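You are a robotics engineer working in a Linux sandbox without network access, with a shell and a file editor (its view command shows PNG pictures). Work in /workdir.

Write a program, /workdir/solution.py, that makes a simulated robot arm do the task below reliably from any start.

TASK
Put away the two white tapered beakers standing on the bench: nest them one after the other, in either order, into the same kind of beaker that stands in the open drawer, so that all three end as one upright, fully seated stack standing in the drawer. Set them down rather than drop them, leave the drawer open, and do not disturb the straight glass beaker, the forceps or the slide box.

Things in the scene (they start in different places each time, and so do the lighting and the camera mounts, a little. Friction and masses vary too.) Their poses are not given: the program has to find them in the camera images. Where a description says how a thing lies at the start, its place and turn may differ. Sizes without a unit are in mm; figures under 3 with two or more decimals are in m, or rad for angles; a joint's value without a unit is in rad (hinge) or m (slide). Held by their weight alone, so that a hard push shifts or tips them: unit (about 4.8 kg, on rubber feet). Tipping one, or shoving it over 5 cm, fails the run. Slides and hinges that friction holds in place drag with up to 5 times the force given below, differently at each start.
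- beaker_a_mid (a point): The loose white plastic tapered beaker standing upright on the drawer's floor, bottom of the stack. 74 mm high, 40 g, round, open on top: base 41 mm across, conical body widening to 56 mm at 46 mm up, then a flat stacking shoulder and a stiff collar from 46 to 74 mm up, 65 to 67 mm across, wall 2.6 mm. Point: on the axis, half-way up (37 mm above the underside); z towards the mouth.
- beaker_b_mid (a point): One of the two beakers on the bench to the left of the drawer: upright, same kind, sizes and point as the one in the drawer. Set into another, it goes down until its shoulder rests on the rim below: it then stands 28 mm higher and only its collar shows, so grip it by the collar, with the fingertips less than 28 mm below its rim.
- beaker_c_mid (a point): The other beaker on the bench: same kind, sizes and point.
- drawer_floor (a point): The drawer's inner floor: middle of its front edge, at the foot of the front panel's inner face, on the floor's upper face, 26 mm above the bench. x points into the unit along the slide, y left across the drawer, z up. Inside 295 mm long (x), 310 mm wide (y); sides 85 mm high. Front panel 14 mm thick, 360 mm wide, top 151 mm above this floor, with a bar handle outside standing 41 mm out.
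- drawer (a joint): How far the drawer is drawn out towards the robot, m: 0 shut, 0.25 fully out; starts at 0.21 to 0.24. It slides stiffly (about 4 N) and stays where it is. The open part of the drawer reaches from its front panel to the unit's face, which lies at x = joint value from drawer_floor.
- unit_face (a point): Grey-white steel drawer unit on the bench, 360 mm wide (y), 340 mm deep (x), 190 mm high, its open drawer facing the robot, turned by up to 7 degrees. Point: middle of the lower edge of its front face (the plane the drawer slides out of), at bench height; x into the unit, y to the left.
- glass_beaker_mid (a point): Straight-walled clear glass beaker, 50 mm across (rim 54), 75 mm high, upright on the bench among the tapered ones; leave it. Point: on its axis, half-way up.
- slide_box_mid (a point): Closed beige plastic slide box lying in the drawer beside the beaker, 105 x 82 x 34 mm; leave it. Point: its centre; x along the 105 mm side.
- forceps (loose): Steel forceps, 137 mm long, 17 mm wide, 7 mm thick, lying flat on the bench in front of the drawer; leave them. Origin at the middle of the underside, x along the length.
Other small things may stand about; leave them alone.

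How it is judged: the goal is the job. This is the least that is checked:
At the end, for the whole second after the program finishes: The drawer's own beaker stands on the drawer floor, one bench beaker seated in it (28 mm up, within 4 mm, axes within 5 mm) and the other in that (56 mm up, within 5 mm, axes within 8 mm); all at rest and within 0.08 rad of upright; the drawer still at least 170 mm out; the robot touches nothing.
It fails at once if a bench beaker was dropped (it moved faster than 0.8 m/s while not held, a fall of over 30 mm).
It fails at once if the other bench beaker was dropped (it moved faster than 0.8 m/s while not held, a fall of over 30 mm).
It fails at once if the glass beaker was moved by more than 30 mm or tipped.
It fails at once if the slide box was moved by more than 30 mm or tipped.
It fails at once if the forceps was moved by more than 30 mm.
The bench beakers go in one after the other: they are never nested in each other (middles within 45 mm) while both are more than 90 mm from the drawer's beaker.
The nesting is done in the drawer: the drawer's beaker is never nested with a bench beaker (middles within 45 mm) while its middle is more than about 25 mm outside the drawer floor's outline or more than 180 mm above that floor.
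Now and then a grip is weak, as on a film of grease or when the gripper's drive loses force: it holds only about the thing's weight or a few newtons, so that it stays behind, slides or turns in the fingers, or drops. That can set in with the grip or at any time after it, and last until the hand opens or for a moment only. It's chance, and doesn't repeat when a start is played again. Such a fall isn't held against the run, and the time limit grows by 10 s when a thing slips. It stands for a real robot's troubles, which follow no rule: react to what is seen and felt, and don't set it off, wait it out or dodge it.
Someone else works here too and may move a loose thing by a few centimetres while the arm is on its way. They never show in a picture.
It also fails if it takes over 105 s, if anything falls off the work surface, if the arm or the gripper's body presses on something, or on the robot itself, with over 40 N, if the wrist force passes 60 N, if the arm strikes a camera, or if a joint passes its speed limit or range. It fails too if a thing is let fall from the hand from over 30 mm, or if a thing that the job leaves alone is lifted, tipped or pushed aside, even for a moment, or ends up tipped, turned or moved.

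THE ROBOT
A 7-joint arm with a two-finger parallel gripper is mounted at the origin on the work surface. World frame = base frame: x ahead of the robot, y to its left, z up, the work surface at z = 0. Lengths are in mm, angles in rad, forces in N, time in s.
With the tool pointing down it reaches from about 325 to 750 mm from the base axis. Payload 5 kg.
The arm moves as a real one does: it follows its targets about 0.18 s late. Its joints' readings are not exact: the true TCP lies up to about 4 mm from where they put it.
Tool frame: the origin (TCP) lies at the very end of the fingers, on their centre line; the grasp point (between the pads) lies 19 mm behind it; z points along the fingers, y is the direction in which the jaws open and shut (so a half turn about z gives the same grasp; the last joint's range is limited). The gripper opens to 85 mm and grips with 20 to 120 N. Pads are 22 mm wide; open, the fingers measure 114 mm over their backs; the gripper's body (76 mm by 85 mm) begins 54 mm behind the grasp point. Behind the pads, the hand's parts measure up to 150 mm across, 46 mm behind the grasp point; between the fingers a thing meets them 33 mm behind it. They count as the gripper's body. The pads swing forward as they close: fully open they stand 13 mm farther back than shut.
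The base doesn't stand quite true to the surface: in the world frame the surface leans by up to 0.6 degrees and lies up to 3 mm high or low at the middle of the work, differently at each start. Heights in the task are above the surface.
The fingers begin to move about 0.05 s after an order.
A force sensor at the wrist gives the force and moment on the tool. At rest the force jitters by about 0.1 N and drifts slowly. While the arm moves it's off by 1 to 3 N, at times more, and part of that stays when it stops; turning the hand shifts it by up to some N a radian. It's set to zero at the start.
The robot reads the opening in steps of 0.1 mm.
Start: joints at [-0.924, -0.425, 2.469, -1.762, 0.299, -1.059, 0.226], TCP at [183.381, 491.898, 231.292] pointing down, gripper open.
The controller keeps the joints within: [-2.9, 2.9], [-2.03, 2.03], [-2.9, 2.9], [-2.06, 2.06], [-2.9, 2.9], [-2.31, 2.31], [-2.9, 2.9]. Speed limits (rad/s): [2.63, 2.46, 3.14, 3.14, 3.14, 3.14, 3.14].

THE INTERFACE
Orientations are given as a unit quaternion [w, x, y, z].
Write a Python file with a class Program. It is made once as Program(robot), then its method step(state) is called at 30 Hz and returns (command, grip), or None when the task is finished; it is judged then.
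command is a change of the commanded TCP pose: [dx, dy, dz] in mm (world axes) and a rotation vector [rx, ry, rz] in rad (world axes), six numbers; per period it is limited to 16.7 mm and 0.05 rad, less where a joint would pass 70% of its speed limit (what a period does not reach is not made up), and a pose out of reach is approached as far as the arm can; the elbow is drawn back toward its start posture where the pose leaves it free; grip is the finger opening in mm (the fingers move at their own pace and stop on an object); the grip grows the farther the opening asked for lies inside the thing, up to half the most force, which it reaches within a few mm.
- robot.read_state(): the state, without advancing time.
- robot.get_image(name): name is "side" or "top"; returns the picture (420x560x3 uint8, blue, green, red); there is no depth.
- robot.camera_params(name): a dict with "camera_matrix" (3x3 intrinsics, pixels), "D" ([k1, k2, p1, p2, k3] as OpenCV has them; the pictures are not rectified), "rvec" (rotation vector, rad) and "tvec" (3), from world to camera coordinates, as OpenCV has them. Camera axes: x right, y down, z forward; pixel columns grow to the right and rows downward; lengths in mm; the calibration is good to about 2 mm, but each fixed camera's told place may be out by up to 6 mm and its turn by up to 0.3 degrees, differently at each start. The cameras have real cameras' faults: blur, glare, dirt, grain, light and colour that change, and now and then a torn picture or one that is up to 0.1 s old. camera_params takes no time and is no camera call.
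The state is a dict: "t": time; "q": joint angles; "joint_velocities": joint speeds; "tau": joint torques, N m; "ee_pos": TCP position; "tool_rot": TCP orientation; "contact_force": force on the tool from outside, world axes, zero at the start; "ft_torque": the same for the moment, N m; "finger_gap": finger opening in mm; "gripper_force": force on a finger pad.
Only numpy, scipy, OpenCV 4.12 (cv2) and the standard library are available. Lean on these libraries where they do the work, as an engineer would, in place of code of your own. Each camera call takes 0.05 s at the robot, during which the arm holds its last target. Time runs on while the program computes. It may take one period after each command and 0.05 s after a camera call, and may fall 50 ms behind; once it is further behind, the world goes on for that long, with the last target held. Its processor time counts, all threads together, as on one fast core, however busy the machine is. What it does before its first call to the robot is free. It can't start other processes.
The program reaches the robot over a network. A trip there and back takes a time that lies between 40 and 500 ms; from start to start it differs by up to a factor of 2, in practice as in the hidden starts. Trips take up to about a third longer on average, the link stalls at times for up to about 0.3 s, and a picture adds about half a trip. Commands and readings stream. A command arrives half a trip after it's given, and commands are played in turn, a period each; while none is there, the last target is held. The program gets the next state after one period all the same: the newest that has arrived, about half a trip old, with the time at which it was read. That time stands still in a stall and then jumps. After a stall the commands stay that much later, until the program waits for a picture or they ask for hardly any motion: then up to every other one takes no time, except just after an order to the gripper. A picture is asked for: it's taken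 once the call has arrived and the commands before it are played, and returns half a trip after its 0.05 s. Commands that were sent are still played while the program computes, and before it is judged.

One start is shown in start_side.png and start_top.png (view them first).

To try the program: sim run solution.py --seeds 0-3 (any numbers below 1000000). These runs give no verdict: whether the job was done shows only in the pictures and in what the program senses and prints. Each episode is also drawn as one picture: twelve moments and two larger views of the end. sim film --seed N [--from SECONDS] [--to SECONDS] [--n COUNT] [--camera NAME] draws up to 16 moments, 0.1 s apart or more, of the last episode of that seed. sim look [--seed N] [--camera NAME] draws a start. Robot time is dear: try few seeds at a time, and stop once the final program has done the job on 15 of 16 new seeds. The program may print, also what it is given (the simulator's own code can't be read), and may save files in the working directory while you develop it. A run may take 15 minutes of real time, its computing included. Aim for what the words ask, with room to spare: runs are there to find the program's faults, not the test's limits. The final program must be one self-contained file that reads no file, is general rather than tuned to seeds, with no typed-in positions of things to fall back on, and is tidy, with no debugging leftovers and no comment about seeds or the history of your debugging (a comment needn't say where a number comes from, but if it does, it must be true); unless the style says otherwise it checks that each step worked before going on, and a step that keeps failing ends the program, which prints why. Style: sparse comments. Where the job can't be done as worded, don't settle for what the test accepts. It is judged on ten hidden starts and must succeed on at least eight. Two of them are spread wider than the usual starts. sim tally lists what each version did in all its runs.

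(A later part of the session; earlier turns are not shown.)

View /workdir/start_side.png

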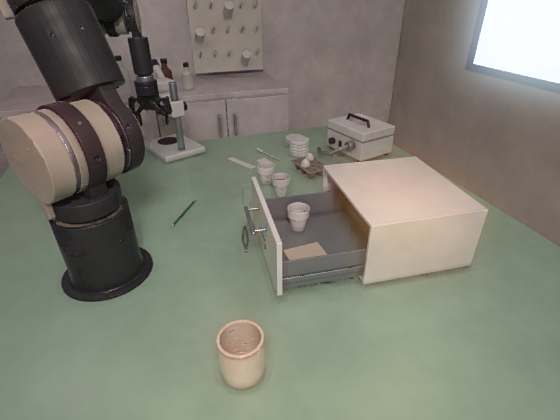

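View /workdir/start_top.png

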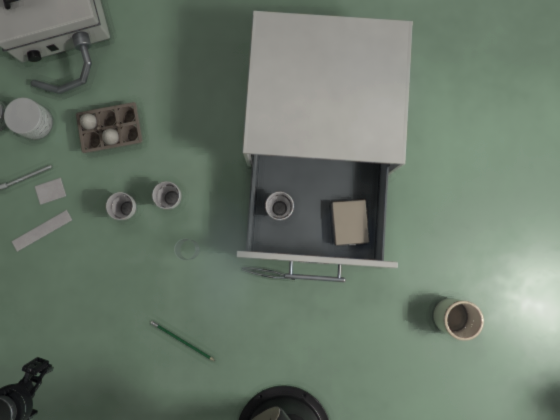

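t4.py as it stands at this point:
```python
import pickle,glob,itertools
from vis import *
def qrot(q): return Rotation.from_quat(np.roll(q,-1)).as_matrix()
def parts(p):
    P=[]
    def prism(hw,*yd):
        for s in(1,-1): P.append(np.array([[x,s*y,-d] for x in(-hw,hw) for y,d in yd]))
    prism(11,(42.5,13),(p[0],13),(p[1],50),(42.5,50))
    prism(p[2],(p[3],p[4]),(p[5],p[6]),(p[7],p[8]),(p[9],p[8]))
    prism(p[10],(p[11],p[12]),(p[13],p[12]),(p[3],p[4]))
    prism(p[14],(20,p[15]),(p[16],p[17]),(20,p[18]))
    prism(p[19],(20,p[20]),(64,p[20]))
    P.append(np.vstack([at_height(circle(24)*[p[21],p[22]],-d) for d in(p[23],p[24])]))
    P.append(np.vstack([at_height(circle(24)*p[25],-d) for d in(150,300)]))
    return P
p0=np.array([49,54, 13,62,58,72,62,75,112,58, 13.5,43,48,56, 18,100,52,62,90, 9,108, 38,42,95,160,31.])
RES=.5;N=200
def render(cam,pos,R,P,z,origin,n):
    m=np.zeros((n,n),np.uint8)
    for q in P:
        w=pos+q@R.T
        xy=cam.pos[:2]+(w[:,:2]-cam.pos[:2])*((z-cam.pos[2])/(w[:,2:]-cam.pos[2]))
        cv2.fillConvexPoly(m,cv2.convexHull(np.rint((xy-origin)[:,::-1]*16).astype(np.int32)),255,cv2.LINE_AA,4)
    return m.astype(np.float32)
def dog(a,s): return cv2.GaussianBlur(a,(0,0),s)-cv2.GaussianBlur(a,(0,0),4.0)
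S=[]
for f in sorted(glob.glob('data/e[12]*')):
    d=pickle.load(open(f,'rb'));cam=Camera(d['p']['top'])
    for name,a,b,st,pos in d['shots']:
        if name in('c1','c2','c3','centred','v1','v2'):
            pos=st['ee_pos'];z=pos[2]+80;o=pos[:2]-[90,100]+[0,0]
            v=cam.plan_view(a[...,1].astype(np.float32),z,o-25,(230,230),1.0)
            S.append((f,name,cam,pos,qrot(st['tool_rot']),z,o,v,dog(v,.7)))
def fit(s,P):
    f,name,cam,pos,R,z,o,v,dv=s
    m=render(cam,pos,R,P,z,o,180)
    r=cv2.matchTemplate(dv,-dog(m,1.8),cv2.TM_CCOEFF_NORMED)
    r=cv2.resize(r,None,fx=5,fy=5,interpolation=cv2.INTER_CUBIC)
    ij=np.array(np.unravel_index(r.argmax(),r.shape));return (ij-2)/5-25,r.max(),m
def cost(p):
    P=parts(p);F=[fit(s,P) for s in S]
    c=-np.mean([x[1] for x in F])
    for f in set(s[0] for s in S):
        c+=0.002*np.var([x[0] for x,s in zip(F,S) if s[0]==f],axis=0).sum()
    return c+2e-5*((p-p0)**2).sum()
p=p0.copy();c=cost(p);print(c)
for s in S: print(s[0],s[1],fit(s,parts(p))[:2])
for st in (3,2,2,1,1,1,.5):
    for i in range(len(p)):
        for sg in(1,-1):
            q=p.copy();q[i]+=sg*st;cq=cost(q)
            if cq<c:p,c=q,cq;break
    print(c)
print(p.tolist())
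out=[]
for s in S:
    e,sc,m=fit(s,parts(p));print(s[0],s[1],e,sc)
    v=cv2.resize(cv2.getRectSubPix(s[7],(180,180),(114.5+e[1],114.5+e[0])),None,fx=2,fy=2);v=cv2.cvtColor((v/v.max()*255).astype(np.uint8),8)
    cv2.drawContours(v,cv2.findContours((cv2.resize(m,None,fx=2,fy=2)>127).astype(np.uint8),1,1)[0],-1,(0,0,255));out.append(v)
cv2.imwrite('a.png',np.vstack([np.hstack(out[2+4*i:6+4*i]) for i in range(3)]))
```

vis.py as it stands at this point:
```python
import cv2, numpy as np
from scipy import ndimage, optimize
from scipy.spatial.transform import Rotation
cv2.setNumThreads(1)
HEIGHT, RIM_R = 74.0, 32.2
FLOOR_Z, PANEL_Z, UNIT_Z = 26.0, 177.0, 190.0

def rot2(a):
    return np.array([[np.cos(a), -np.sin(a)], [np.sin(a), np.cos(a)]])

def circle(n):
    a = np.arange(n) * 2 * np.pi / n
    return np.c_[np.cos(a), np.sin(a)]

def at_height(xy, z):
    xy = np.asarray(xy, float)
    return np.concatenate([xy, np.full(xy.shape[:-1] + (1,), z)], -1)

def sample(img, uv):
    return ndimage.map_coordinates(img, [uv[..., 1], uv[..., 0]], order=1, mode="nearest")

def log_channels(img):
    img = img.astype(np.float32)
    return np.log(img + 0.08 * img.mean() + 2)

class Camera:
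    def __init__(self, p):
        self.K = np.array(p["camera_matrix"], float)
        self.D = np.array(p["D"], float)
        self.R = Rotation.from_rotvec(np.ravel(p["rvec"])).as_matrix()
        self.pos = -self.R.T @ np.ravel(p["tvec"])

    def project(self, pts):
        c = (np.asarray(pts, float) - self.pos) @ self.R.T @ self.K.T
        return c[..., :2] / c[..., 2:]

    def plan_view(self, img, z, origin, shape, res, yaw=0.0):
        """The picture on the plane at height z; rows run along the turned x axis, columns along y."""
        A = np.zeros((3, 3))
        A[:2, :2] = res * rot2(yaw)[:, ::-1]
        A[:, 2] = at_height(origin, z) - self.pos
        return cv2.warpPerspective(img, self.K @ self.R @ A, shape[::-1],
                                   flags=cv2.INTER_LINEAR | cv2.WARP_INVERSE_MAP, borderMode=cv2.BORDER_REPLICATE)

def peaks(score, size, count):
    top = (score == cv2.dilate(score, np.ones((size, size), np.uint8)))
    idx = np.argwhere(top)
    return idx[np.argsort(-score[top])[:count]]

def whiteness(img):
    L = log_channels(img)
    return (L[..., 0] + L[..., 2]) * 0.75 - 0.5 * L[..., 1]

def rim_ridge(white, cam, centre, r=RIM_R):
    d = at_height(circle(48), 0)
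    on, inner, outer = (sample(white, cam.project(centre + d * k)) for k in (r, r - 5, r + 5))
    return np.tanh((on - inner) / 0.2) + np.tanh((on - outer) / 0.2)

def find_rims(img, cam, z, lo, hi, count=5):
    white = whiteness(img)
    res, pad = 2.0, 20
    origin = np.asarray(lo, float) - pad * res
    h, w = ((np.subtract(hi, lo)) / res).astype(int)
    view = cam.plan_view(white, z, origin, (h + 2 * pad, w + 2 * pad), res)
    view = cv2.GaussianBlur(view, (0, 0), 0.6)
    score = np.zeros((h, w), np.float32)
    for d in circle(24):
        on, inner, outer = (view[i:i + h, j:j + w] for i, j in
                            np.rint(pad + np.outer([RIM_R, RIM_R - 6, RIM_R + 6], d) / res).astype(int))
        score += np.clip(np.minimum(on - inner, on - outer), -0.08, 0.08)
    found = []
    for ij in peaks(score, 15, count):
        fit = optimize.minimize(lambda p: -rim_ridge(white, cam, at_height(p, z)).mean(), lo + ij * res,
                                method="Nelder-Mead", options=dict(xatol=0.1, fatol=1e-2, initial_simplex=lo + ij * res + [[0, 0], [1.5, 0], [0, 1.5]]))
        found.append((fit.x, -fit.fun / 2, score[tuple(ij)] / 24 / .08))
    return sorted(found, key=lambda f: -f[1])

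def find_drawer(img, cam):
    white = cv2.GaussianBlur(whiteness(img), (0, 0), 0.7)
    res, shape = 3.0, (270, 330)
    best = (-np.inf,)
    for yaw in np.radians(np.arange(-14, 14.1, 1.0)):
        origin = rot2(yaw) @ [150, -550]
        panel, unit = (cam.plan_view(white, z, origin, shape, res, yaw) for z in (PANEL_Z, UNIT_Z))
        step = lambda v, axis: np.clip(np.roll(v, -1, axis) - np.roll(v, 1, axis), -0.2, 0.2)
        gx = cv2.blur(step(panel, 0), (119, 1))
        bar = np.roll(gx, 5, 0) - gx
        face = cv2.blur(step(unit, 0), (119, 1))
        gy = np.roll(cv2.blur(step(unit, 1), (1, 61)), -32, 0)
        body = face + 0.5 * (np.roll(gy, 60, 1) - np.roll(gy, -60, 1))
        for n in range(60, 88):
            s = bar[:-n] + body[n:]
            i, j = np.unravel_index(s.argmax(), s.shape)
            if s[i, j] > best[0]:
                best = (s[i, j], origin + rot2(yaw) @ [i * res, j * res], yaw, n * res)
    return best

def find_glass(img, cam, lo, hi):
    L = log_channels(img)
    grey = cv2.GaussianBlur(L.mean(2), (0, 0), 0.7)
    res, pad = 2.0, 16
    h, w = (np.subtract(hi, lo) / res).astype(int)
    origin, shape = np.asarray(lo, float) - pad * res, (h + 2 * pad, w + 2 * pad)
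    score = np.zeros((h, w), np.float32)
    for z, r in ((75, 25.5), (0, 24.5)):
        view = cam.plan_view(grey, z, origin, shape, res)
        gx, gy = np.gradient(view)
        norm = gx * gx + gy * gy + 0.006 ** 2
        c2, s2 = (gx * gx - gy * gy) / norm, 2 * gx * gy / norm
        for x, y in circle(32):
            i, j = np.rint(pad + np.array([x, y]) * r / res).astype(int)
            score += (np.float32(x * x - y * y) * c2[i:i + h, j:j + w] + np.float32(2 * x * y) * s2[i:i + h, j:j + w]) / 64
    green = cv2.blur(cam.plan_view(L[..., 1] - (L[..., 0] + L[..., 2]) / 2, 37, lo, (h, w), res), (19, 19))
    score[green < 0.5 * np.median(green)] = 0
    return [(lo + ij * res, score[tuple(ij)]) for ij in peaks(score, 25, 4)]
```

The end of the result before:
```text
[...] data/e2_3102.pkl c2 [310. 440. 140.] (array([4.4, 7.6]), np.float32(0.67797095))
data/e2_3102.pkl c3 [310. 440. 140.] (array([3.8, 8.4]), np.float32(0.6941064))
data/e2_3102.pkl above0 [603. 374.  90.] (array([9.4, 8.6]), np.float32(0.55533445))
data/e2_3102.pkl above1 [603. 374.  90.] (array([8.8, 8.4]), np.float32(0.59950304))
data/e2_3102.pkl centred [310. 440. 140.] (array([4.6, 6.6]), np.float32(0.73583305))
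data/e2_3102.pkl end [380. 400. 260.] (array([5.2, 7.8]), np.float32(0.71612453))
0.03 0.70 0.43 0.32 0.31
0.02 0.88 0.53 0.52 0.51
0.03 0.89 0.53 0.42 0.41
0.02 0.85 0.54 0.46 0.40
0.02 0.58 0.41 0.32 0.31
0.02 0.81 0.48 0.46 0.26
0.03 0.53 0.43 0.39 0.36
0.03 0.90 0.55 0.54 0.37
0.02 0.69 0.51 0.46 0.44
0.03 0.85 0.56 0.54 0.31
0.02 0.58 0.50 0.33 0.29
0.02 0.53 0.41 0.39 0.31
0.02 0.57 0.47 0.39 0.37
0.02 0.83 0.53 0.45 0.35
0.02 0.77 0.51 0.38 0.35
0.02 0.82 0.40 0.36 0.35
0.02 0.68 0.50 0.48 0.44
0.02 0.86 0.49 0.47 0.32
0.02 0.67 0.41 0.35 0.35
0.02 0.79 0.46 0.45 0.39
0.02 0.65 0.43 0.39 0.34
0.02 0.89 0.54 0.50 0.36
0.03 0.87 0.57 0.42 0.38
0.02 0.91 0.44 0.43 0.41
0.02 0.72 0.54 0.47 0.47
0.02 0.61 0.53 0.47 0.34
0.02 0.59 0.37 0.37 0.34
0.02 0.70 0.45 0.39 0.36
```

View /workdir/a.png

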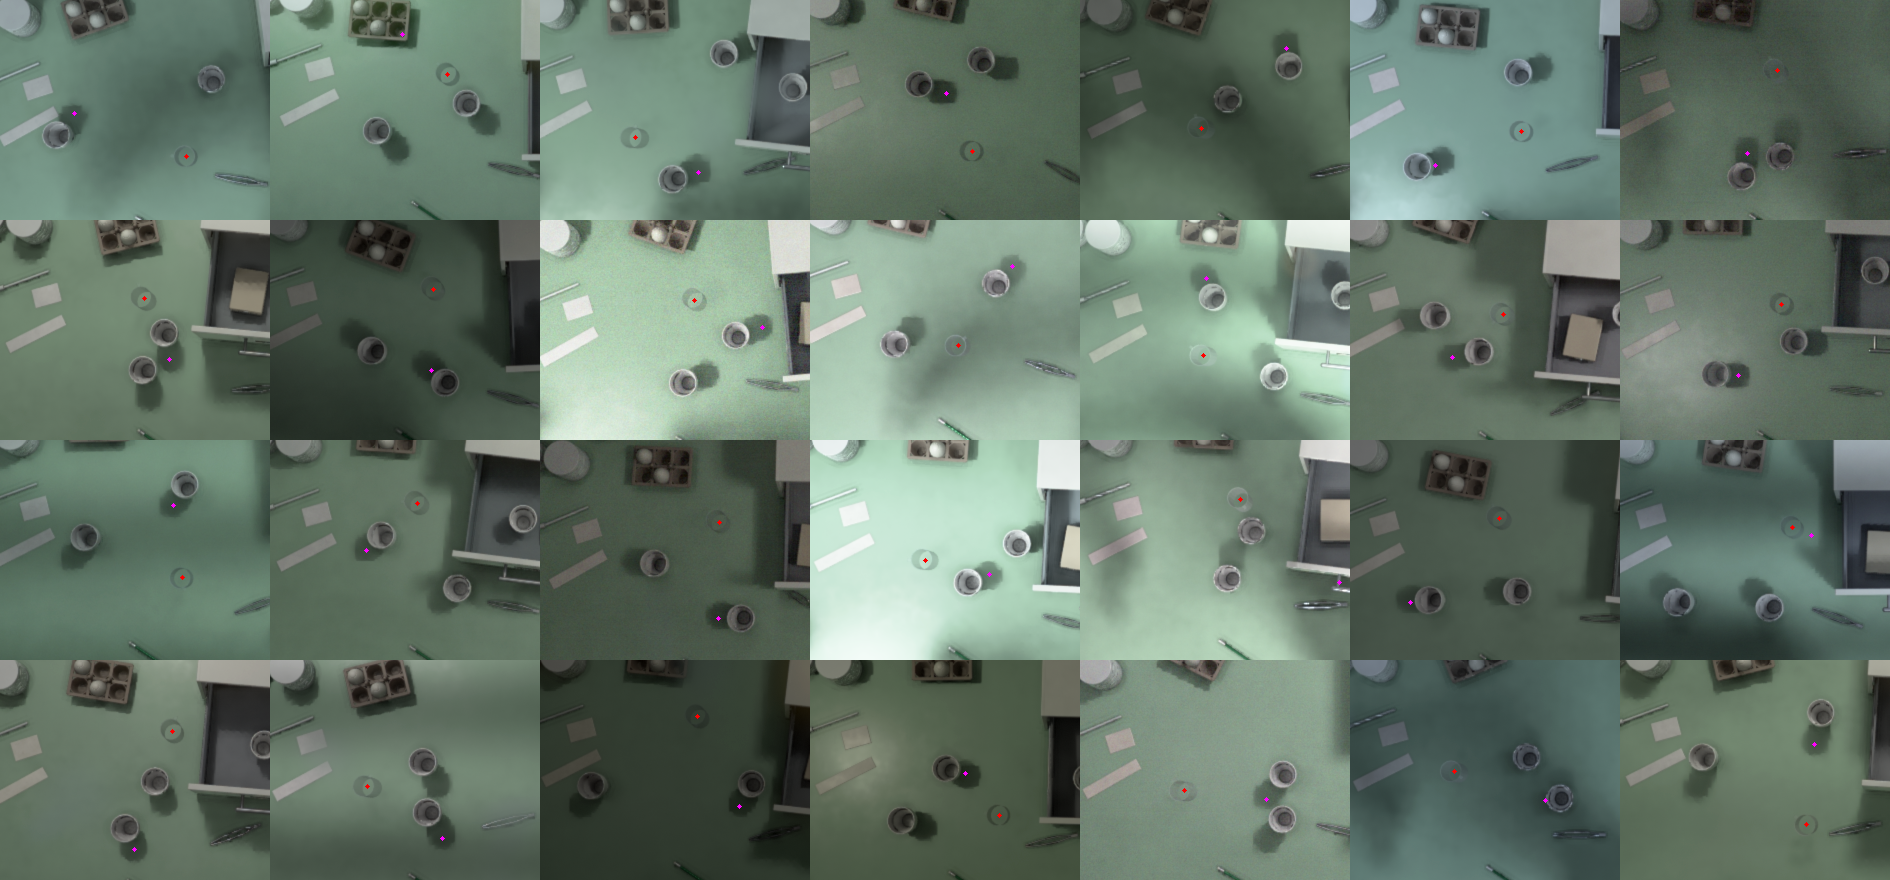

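```bash
cd /workdir; python3 - <<'E'
s=open('t4.py').read()
s=s.replace("('c1','c2','c3','centred','v1','v2')","('c1','c2','c3','centred','above0','above1','v1','v2')")
s=s.replace("RES=.5","p0=np.array([52.5, 56.0, 12.0, 65.5, 63, 73.5, 65, 67.5, 117, 57.0, 9.5, 45.0, 69, 57.0, 16.5, 109, 45.5, 69, 92, 6.0, 112, 36, 37.5, 118, 183, 31.0]);RES=.5")
s=s.replace("    return c+2e-5","""    for x,s in zip(F,S):
        if s[1][:5]=='above' and s[0][8:12] in T: c+=0.002*((x[0]*1.08-T[s[0][8:12]])**2).sum()
    return c+2e-5""").replace("def cost","T={'1772':np.array([.9,-2.2]),'3043':np.array([-6.6,12.5])}\ndef cost").replace("0.002*np.var","0.001*np.var")
exec(s)
E
```

View /workdir/a.png

```text
-0.585281163741367
data/e1_8230.pkl v1 (array([4.2, 6.6]), np.float32(0.8038817))
data/e1_8230.pkl v2 (array([4.6, 4. ]), np.float32(0.6476236))
data/e2_17723.pkl c1 (array([-1.6, -1.4]), np.float32(0.6302748))
data/e2_17723.pkl c2 (array([-0.8, -1.6]), np.float32(0.5805983))
data/e2_17723.pkl c3 (array([-0.8,  0.2]), np.float32(0.71922624))
data/e2_17723.pkl above0 (array([-0.4,  0.4]), np.float32(0.64390886))
data/e2_17723.pkl above1 (array([-0.4, -0.6]), np.float32(0.5817942))
data/e2_17723.pkl centred (array([ 1.4, -4.4]), np.float32(0.6285025))
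data/e2_30435.pkl c1 (array([-7.4, 11.4]), np.float32(0.65690875))
data/e2_30435.pkl c2 (array([-6. , 10.6]), np.float32(0.6165806))
data/e2_30435.pkl c3 (array([-6.2, 12.2]), np.float32(0.7574791))
data/e2_30435.pkl above0 (array([-5.6, 14.6]), np.float32(0.647203))
data/e2_30435.pkl above1 (array([-5.8, 11.4]), np.float32(0.61274344))
data/e2_30435.pkl centred (array([-4.6,  8. ]), np.float32(0.6554302))
data/e2_3102.pkl c1 (array([4. , 4.2]), np.float32(0.6393945))
data/e2_3102.pkl c2 (array([4.8, 4. ]), np.float32(0.61082387))
data/e2_3102.pkl c3 (array([4.6, 5.6]), np.float32(0.73956317))
data/e2_3102.pkl above0 (array([8.4, 6.8]), np.float32(0.57934785))
data/e2_3102.pkl above1 (array([7.4, 5.4]), np.float32(0.55515885))
data/e2_3102.pkl centred (array([5.6, 2.4]), np.float32(0.64209723))
-0.6425742660275269
-0.7094860721804742
-0.7297959138214315
-0.7412168089402738
-0.7448684316231995
-0.7492424716699558
-0.7560035876506449
[42.5, 55.5, 12.0, 64.0, 64.0, 72.5, 64.5, 67.5, 115.5, 56.5, 8.5, 44.5, 65.5, 57.0, 16.0, 108.5, 41.5, 73.5, 86.0, 8.0, 108.0, 35.5, 36.0, 128.5, 181.0, 31.0]
data/e1_8230.pkl v1 [4.6 4.2] 0.8948382
data/e1_8230.pkl v2 [4.6 3.4] 0.8463721
data/e2_17723.pkl c1 [-1.6 -1.6] 0.812605
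data/e2_17723.pkl c2 [-0.4 -2.6] 0.7233942
data/e2_17723.pkl c3 [-0.4 -2.6] 0.81287795
data/e2_17723.pkl above0 [-0.6 -1.6] 0.67799133
data/e2_17723.pkl above1 [-0.4 -1.2] 0.6866096
data/e2_17723.pkl centred [ 1.4 -4.6] 0.8220664
data/e2_30435.pkl c1 [-7.2 10.6] 0.86201835
data/e2_30435.pkl c2 [-5.4  9.4] 0.77589625
data/e2_30435.pkl c3 [-5.4  9.2] 0.85713756
data/e2_30435.pkl above0 [-5.8 11.2] 0.72144365
data/e2_30435.pkl above1 [-5.8 11.2] 0.76116586
data/e2_30435.pkl centred [-4.4  7.6] 0.87013
data/e2_3102.pkl c1 [4.2 3.4] 0.81553805
data/e2_3102.pkl c2 [5.4 2.6] 0.7498149
data/e2_3102.pkl c3 [5.4 2.4] 0.83807254
data/e2_3102.pkl above0 [6.6 3.6] 0.6219805
data/e2_3102.pkl above1 [6.6 4.4] 0.63595986
data/e2_3102.pkl centred [5.6 1.8] 0.816036
```

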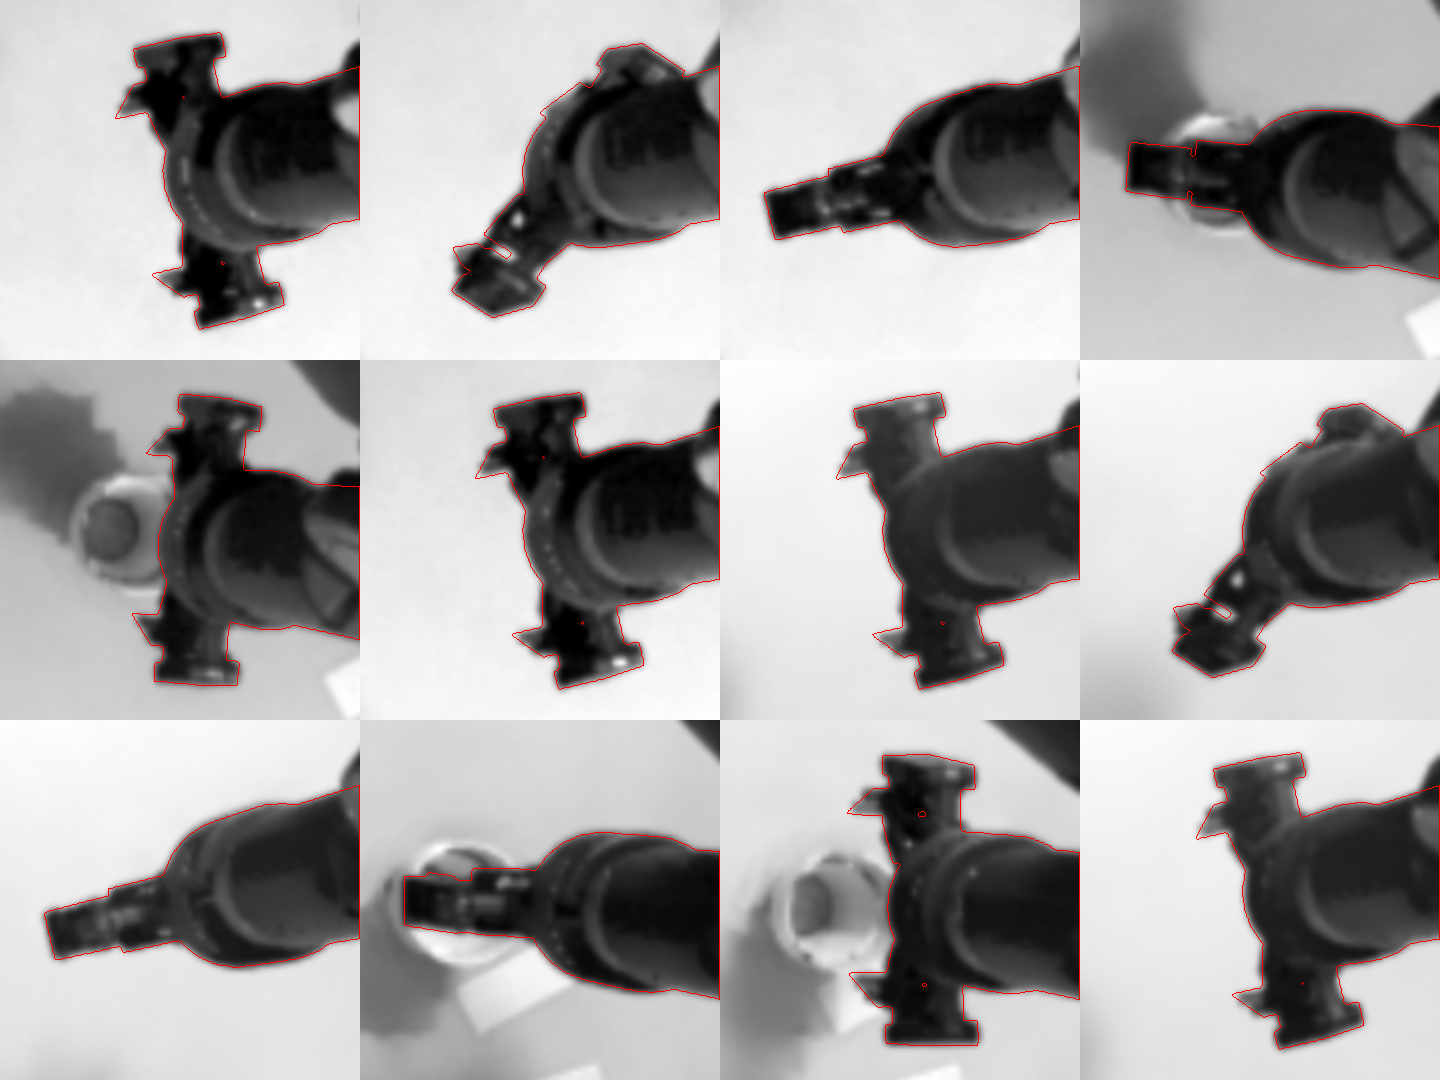

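```bash
cd /workdir; cat > solution.py <<'E'
"""Nest the two bench beakers into the beaker that stands in the open drawer. Lengths in mm."""
import itertools

import cv2
import numpy as np
from scipy import ndimage, optimize
from scipy.spatial.transform import Rotation

cv2.setNumThreads(1)

RATE = 30
UP = np.array([0.0, 0.0, 1.0])

HEIGHT, COLLAR, RIM_R = 74.0, 28.0, 32.2
FLOOR_Z, WALL_Z, PANEL_Z, UNIT_Z = 26.0, 111.0, 177.0, 190.0
GLASS_R, GLASS_Z = 27.0, 75.0
WORK_LO, WORK_HI = np.array([150.0, -500.0]), np.array([820.0, 650.0])
REACH = (330.0, 748.0)

OPEN = 85.0
GRIP_DEPTH = 27.0   # TCP below the rim; at this opening the fingertips stand some 7 mm behind the TCP
GRIP_FORCE = 11.0   # light, so that a beaker which meets something slides in the pads
LOOK_Z, CARRY_Z = 105.0, 205.0
STATION = np.array([310.0, 440.0, 140.0])   # here the hand shows from above and hides nothing
RIM_SEEN = 0.42

# The open hand as boxes: distance behind the TCP at which each begins, half sizes in x and y.
HAND_BOXES = ((6, 12, 57), (45, 20, 75), (73, 38, 43))
# Its outline, for one finger's links: half width in x, then corners as (y, distance behind the TCP).
HAND_LINKS = (
    (11, ((42.5, 13), (55.5, 50), (42.5, 50))),
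    (12, ((64, 64), (72.5, 64.5), (67.5, 115.5), (56.5, 115.5))),
    (8.5, ((44.5, 65.5), (57, 65.5), (64, 64))),
    (16, ((20, 108.5), (41.5, 73.5), (20, 86))),
    (8, ((20, 108), (64, 108))),
)
HAND_DRUMS = ((36, 128.5, 181), (31, 150, 300))   # radius, from, to


class Failure(Exception):
    pass


def rot2(a):
    return np.array([[np.cos(a), -np.sin(a)], [np.sin(a), np.cos(a)]])


def circle(n):
    a = np.arange(n) * 2 * np.pi / n
    return np.c_[np.cos(a), np.sin(a)]


def at_height(xy, z):
    xy = np.asarray(xy, float)
    return np.concatenate([xy, np.full(xy.shape[:-1] + (1,), z)], -1)


def unit(v):
    return v / np.linalg.norm(v, axis=-1, keepdims=True)


def dist(a, b):
    return np.linalg.norm(np.subtract(a, b), axis=-1)


def azimuth(v):
    return np.arctan2(v[1], v[0])


def pointing_down(yaw):
    return Rotation.from_euler("xz", [np.pi, yaw])


class Camera:
    """A pinhole camera; its pictures are rectified as they are taken."""

    def __init__(self, robot, name):
        p = robot.camera_params(name)
        self.robot, self.name = robot, name
        self.K = np.array(p["camera_matrix"], float)
        self.D = np.array(p["D"], float)
        self.R = Rotation.from_rotvec(np.ravel(p["rvec"])).as_matrix()
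        self.pos = -self.R.T @ np.ravel(p["tvec"])

    def picture(self):
        return cv2.undistort(self.robot.get_image(self.name), self.K, self.D)

    def project(self, pts):
        c = (pts - self.pos) @ (self.K @ self.R).T
        return c[..., :2] / c[..., 2:]

    def onto_plane(self, pts, z):
        return self.pos[:2] + (pts[..., :2] - self.pos[:2]) * (z - self.pos[2]) / (pts[..., 2:] - self.pos[2])

    def plan_view(self, img, z, origin, shape, res, yaw=0.0):
        """The picture on the plane at height z; rows run along the turned x axis, columns along y."""
        A = np.zeros((3, 3))
        A[:2, :2] = res * rot2(yaw)[:, ::-1]
        A[:, 2] = at_height(origin, z) - self.pos
        return cv2.warpPerspective(img, self.K @ self.R @ A, shape[::-1], borderMode=cv2.BORDER_REPLICATE,
                                   flags=cv2.INTER_LINEAR | cv2.WARP_INVERSE_MAP)


def sample(img, uv):
    return cv2.remap(img, np.atleast_3d(uv).astype(np.float32), None, cv2.INTER_LINEAR,
                     borderMode=cv2.BORDER_REPLICATE)


def log_channels(img):
    img = img.astype(np.float32)
    return np.log(img + 0.08 * img.mean() + 2)


def whiteness(img):
    return log_channels(img) @ np.float32([0.75, -0.5, 0.75])


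def peaks(score, size, count):
    top = score == cv2.dilate(score, np.ones((size, size), np.uint8))
    return np.argwhere(top)[np.argsort(-score[top])[:count]]


def find_rims(img, cam, z, lo, hi, count):
    """Centres of the upright beakers' rims seen from above, clearest first."""
    white = whiteness(img)
    res, pad = 2.0, 20
    h, w = ((hi - lo) / res).astype(int)
    view = cam.plan_view(white, z, lo - pad * res, (h + 2 * pad, w + 2 * pad), res)
    view = cv2.GaussianBlur(view, (0, 0), 0.6)
    votes = np.zeros((h, w), np.float32)
    for d in circle(24):
        corners = np.rint(pad + np.outer(RIM_R + np.array([0, -6, 6]), d) / res).astype(int)
        on, inner, outer = (view[i:i + h, j:j + w] for i, j in corners)
        votes += np.clip(np.minimum(on - inner, on - outer), -0.08, 0.08)

    rings = np.multiply.outer(RIM_R + np.array([0, -5, 5]), circle(48))

    def cost(centre):
        on, inner, outer = sample(white, cam.project(at_height(centre + rings, z)))
        return -np.tanh(np.r_[on - inner, on - outer] / 0.2).mean()

    fits = []
    for start in lo + res * peaks(votes, 15, count):
        options = dict(xatol=0.1, fatol=0.01, initial_simplex=start + [[0, 0], [1.5, 0], [0, 1.5]])
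        fits.append(optimize.minimize(cost, start, method="Nelder-Mead", options=options))
    return [f.x for f in sorted(fits, key=lambda f: f.fun) if -f.fun > RIM_SEEN]


def find_glass(img, cam, beakers):
    """The best place for a faint, bench-coloured pair of circles: the glass's rim and foot."""
    L = log_channels(img)
    grey = cv2.GaussianBlur(L.mean(2), (0, 0), 0.7)
    res, pad = 2.0, 16
    h, w = ((WORK_HI - WORK_LO) / res).astype(int)
    score = np.zeros((h, w), np.float32)
    for z, r in ((GLASS_Z, 25.5), (0, 24.5)):
        gx, gy = np.gradient(cam.plan_view(grey, z, WORK_LO - pad * res, (h + 2 * pad, w + 2 * pad), res))
        norm = gx * gx + gy * gy + 0.006 ** 2
        cos2, sin2 = (gx * gx - gy * gy) / norm, 2 * gx * gy / norm
        for x, y in circle(32).astype(np.float32):
            i, j = np.rint(pad + np.array([x, y]) * r / res).astype(int)
            score += ((x * x - y * y) * cos2[i:i + h, j:j + w] + 2 * x * y * sin2[i:i + h, j:j + w]) / 64
    view = cam.plan_view(L, GLASS_Z / 2, WORK_LO, (h, w), res)
    green = cv2.blur(view @ np.float32([-0.5, 1, -0.5]), (19, 19))
    shade = cv2.blur(view[..., 1], (41, 41)) - cv2.blur(view[..., 1], (13, 13))
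    score -= 2 * np.maximum(shade - 0.04, 0)
    score[green < 0.5 * np.median(green)] = 0
    places = WORK_LO + res * peaks(score, 25, 10)
    return next((p for p in places if all(dist(p, b) > 55 for b in beakers)), places[0])


def hand_offset(img, cam, pos, rot):
    """How far from its told place the top camera sees the open hand, and how well the outline matches."""
    parts = [np.array([(x, side * y, -d) for x in (-half, half) for y, d in corners])
             for half, corners in HAND_LINKS for side in (1, -1)]
    parts += [np.vstack([at_height(r * circle(24), -d) for d in ends]) for r, *ends in HAND_DRUMS]
    z, origin, size, search = pos[2] + 80, pos[:2] - (90, 100), 180, 25
    outline = np.full((size, size), 255, np.uint8)
    for part in parts:
        pixels = (cam.onto_plane(pos + rot.apply(part), z) - origin)[:, ::-1]
        cv2.fillConvexPoly(outline, cv2.convexHull(np.rint(pixels * 16).astype(np.int32)), 0, cv2.LINE_AA, 4)
    view = cam.plan_view(img[..., 1].astype(np.float32), z, origin - search, (size + 2 * search,) * 2, 1.0)

    def edges(a, sigma):
        return cv2.GaussianBlur(a, (0, 0), sigma) - cv2.GaussianBlur(a, (0, 0), 4.0)

    match = cv2.matchTemplate(edges(view, 0.7), edges(outline.astype(np.float32), 1.8), cv2.TM_CCOEFF_NORMED)
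    match = cv2.resize(match, None, fx=5, fy=5, interpolation=cv2.INTER_CUBIC)
    return (np.array(np.unravel_index(match.argmax(), match.shape)) - 2) / 5 - search, match.max()


class Drawer:
    """The drawer and its unit, from the top of the front panel and the unit's lid."""

    def __init__(self, img, cam):
        white = cv2.GaussianBlur(whiteness(img), (0, 0), 0.7)
        res, shape = 3.0, (270, 330)

        def step(view, axis):
            return np.clip(np.roll(view, -1, axis) - np.roll(view, 1, axis), -0.2, 0.2)

        self.match = -np.inf
        for yaw in np.radians(np.arange(-14, 15)):
            origin = rot2(yaw) @ (150, -550)
            panel, lid = (cam.plan_view(white, z, origin, shape, res, yaw) for z in (PANEL_Z, UNIT_Z))
            across = cv2.blur(step(panel, 0), (119, 1))
            bar = np.roll(across, 5, 0) - across
            along = np.roll(cv2.blur(step(lid, 1), (1, 61)), -32, 0)
            body = cv2.blur(step(lid, 0), (119, 1)) + 0.5 * (np.roll(along, 60, 1) - np.roll(along, -60, 1))
            for n in range(60, 88):
                score = bar[:-n] + body[n:]
                ij = np.unravel_index(score.argmax(), score.shape)
                if score[ij] > self.match:
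                    self.match, self.yaw, self.out = score[ij], yaw, n * res
                    self.origin = origin + rot2(yaw) @ ij * res
        # x from, x to, y from, y to, top
        self.boxes = np.array([(-14, 0, -180, 180, PANEL_Z), (-55, -14, -70, 70, 140),
                               (self.out, self.out + 340, -180, 180, UNIT_Z),
                               (0, self.out, 155, 165, WALL_Z), (0, self.out, -165, -155, WALL_Z)])

    def local(self, xy):
        return (xy - self.origin) @ rot2(self.yaw)

    def world(self, xy):
        return self.origin + xy @ rot2(self.yaw).T

    def holds(self, xy):
        x, y = self.local(xy)
        return 0 < x < self.out and abs(y) < 155

    def ground(self, xy):
        return FLOOR_Z if self.holds(xy) else 0.0

    def outline(self):
        """Points along the top edges of the boxes."""
        t = np.linspace(0, 1, 60)[:, None]
        edges = []
        for x0, x1, y0, y1, top in self.boxes:
            corners = np.array([(x0, y0), (x1, y0), (x1, y1), (x0, y1), (x0, y0)])
            edges += [at_height(self.world(a + t * (b - a)), top) for a, b in itertools.pairwise(corners)]
        return np.vstack(edges)

    def hides(self, pts, eye):
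        p = np.c_[self.local(pts[:, :2]), pts[:, 2]][:, None]
        ray = np.r_[self.local(eye[:2]), eye[2]] - p
        lo = at_height(self.boxes[:, [0, 2]] - 4, 0)
        hi = self.boxes[:, [1, 3, 4]] + 4
        a, b = (lo - p) / ray, (hi - p) / ray
        enter, leave = np.minimum(a, b).max(2), np.maximum(a, b).min(2)
        return (leave > np.maximum(enter, 0)).any(1)


class SideView:
    """Matches a beaker's edges in a picture from the side camera."""

    def __init__(self, img, cam, drawer):
        self.cam, self.drawer = cam, drawer
        L = log_channels(img)
        self.image = cv2.GaussianBlur(np.dstack([L.mean(2), 1.5 * (L[..., 1] - L[..., 2])]), (0, 0), 0.5)

    def edges(self, rim, axis, parts):
        """Short pieces of the named edges: points (piece, point, xyz) and whether each is a bright line."""
        right = unit(np.cross(axis, self.cam.pos - rim))
        front = np.cross(right, axis)
        t = np.linspace(0, 1, 5)[:, None]

        def piece(a, b):
            r, depth, angle = (np.array(a) + t * np.subtract(b, a)).T[..., None]
            angle = np.radians(angle)
            return rim - depth * axis + r * (np.cos(angle) * right + np.sin(angle) * front)

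        def arc(r, depth, start, stop, n):
            return [piece((r, depth, a), (r, depth, b)) for a, b in itertools.pairwise(np.linspace(start, stop, n + 1))]

        def sides(a, b):
            return [piece((*a, angle), (*b, angle)) for angle in (0, 180)]

        pieces = {
            "near rim": arc(RIM_R, 0, 10, 170, 4),
            "far rim": arc(33.5, 0, 190, 350, 4),
            "collar": sides((33.5, 2), (33, 14)) + sides((33, 14), (32.5, 27)) + arc(32.5, COLLAR, 10, 170, 4),
            "cone": sides((26, 40), (23.3, 57)) + sides((23.3, 57), (20.6, 73)),
            "foot": arc(20.5, HEIGHT, 15, 165, 2),
        }
        chosen = [(p, name == "near rim") for name in parts for p in pieces[name]]
        return np.array([p for p, _ in chosen]), np.array([line for _, line in chosen])

    def match(self, rim, axis, shifts, parts, covered=None):
        """Edge strength, 0 to 1, for each shift of the beaker, and the number of pieces in sight."""
        pts, line = self.edges(rim, axis, parts)
        seen = ~self.drawer.hides(pts.reshape(-1, 3), self.cam.pos).reshape(pts.shape[:2]).any(1)
        uv = self.cam.project(pts)
        if covered:
            seen &= ~covered(uv)
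        if not seen.any():
            return np.zeros(len(shifts)), 0
        uv, line = uv[seen], line[seen]
        normal = unit(np.gradient(uv, axis=1))[..., ::-1] * (1, -1)
        normal *= np.where(line, 1.4, 0.8)[:, None, None]
        moved = uv + (self.cam.project(rim + shifts) - self.cam.project(rim))[:, None, None]
        a, on, b = (sample(self.image, (moved + k * normal).reshape(len(shifts), -1, 2)).reshape(moved.shape).mean(2)
                    for k in (-1, 0, 1))
        strength = np.where(line, np.maximum(on - (a + b) / 2, 0)[..., 0], np.linalg.norm(a - b, axis=-1))
        return (strength / (strength + 0.12)).mean(1), len(uv)


def shift_grid(u, v, u_range, v_range, step=1.0):
    a, b = np.meshgrid(*(np.arange(lo, hi + step / 2, step) for lo, hi in (u_range, v_range)))
    return np.outer(a, u) + np.outer(b, v)
E
cat > t6.py <<'E'
import pickle,glob,time
from solution import *
class FR:
    def __init__(s,p): s.p=p
    def camera_params(s,n): return s.p[n]
def qrot(q): return Rotation.from_quat(np.roll(q,-1))
ALL=("near rim","far rim","collar","cone","foot")
def draw(img,sv,items,centre):
    uv=sv.cam.project(centre);Z=7
    c=cv2.resize(cv2.getRectSubPix(img,(56,64),tuple(uv)),None,fx=Z,fy=Z,interpolation=cv2.INTER_CUBIC)
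    c=np.clip(c*(220/np.percentile(c,98)),0,255).astype(np.uint8)
    for rim,ax,parts in items:
        pts,_=sv.edges(rim,ax,parts);pts=pts.reshape(-1,3)
        for p,h in zip(sv.cam.project(pts),sv.drawer.hides(pts,sv.cam.pos)):
            if not h: cv2.circle(c,tuple(np.rint((p-uv+[28,32])*Z-.5).astype(int)),1,(0,0,255),-1)
    return c
if __name__=='__main__':
  out=[]
  for f in sorted(glob.glob('data/e[12]*')):
    d=pickle.load(open(f,'rb'));top,side=Camera(FR(d['p']),'top'),Camera(FR(d['p']),'side')
    sh={s[0]:s for s in d['shots']}
    s=sh.get('c3',sh.get('v1'));e,m=hand_offset(s[1],top,s[3]['ee_pos'],qrot(s[3]['tool_rot']));top.pos[:2]-=e*1.05
    dr=Drawer(s[1],top)
    A=[p for p in find_rims(s[1],top,100,WORK_LO,WORK_HI,6) if dr.holds(p)][0];rim=at_height(A,100)
    right=unit(np.cross(UP,side.pos-rim))
    row=[]
    for n in ('start','over','up'):
        img=cv2.undistort(sh[n][2],side.K,side.D);sv=SideView(img,side,dr)
        r=rim+UP*(28 if n=='up' else 0)
        G=shift_grid(right,UP,(-20,20),(-20,20));t=time.time()
        parts=ALL[:3] if n!='over' else ("near rim","collar")
        sc,k=sv.match(r,UP,G,parts);g=G[sc.argmax()]
        print(f,n,e,g@right,g[2],k,'%.2f second %.2f'%(sc.max(),sc[dist(G,g)>6].max()),'%.3f'%(time.time()-t))
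        items=[(r+g,UP,parts)]
        if n=='over':
            h=sh[n][3]['ee_pos']+UP*27
            sc,k=sv.match(h,UP,G,ALL);g=G[sc.argmax()];items.append((h+g,UP,ALL))
            print('   held',(h-rim)@right+g@right,g[2],k,'%.2f second %.2f'%(sc.max(),sc[dist(G,g)>6].max()))
        row.append(draw(img,sv,items,rim+UP*(45 if n=='over' else 0)))
    out.append(np.vstack(row))
  cv2.imwrite('a.png',np.hstack(out))
E
python3 t6.py
```

View /workdir/a.png

```text
data/e1_8230.pkl start [4.6 4.4] -1.0000000000000002 3.0 16 0.72 second 0.48 0.020
data/e1_8230.pkl over [4.6 4.4] -1.0000000000000002 3.0 12 0.69 second 0.48 0.014
   held -26.99944599098045 20.0 22 0.49 second 0.47
Traceback (most recent call last):
  File "/workdir/t6.py", line 28, in <module>
    img=cv2.undistort(sh[n][2],side.K,side.D);sv=SideView(img,side,dr)
                      ~~^^^
KeyError: 'up'
```

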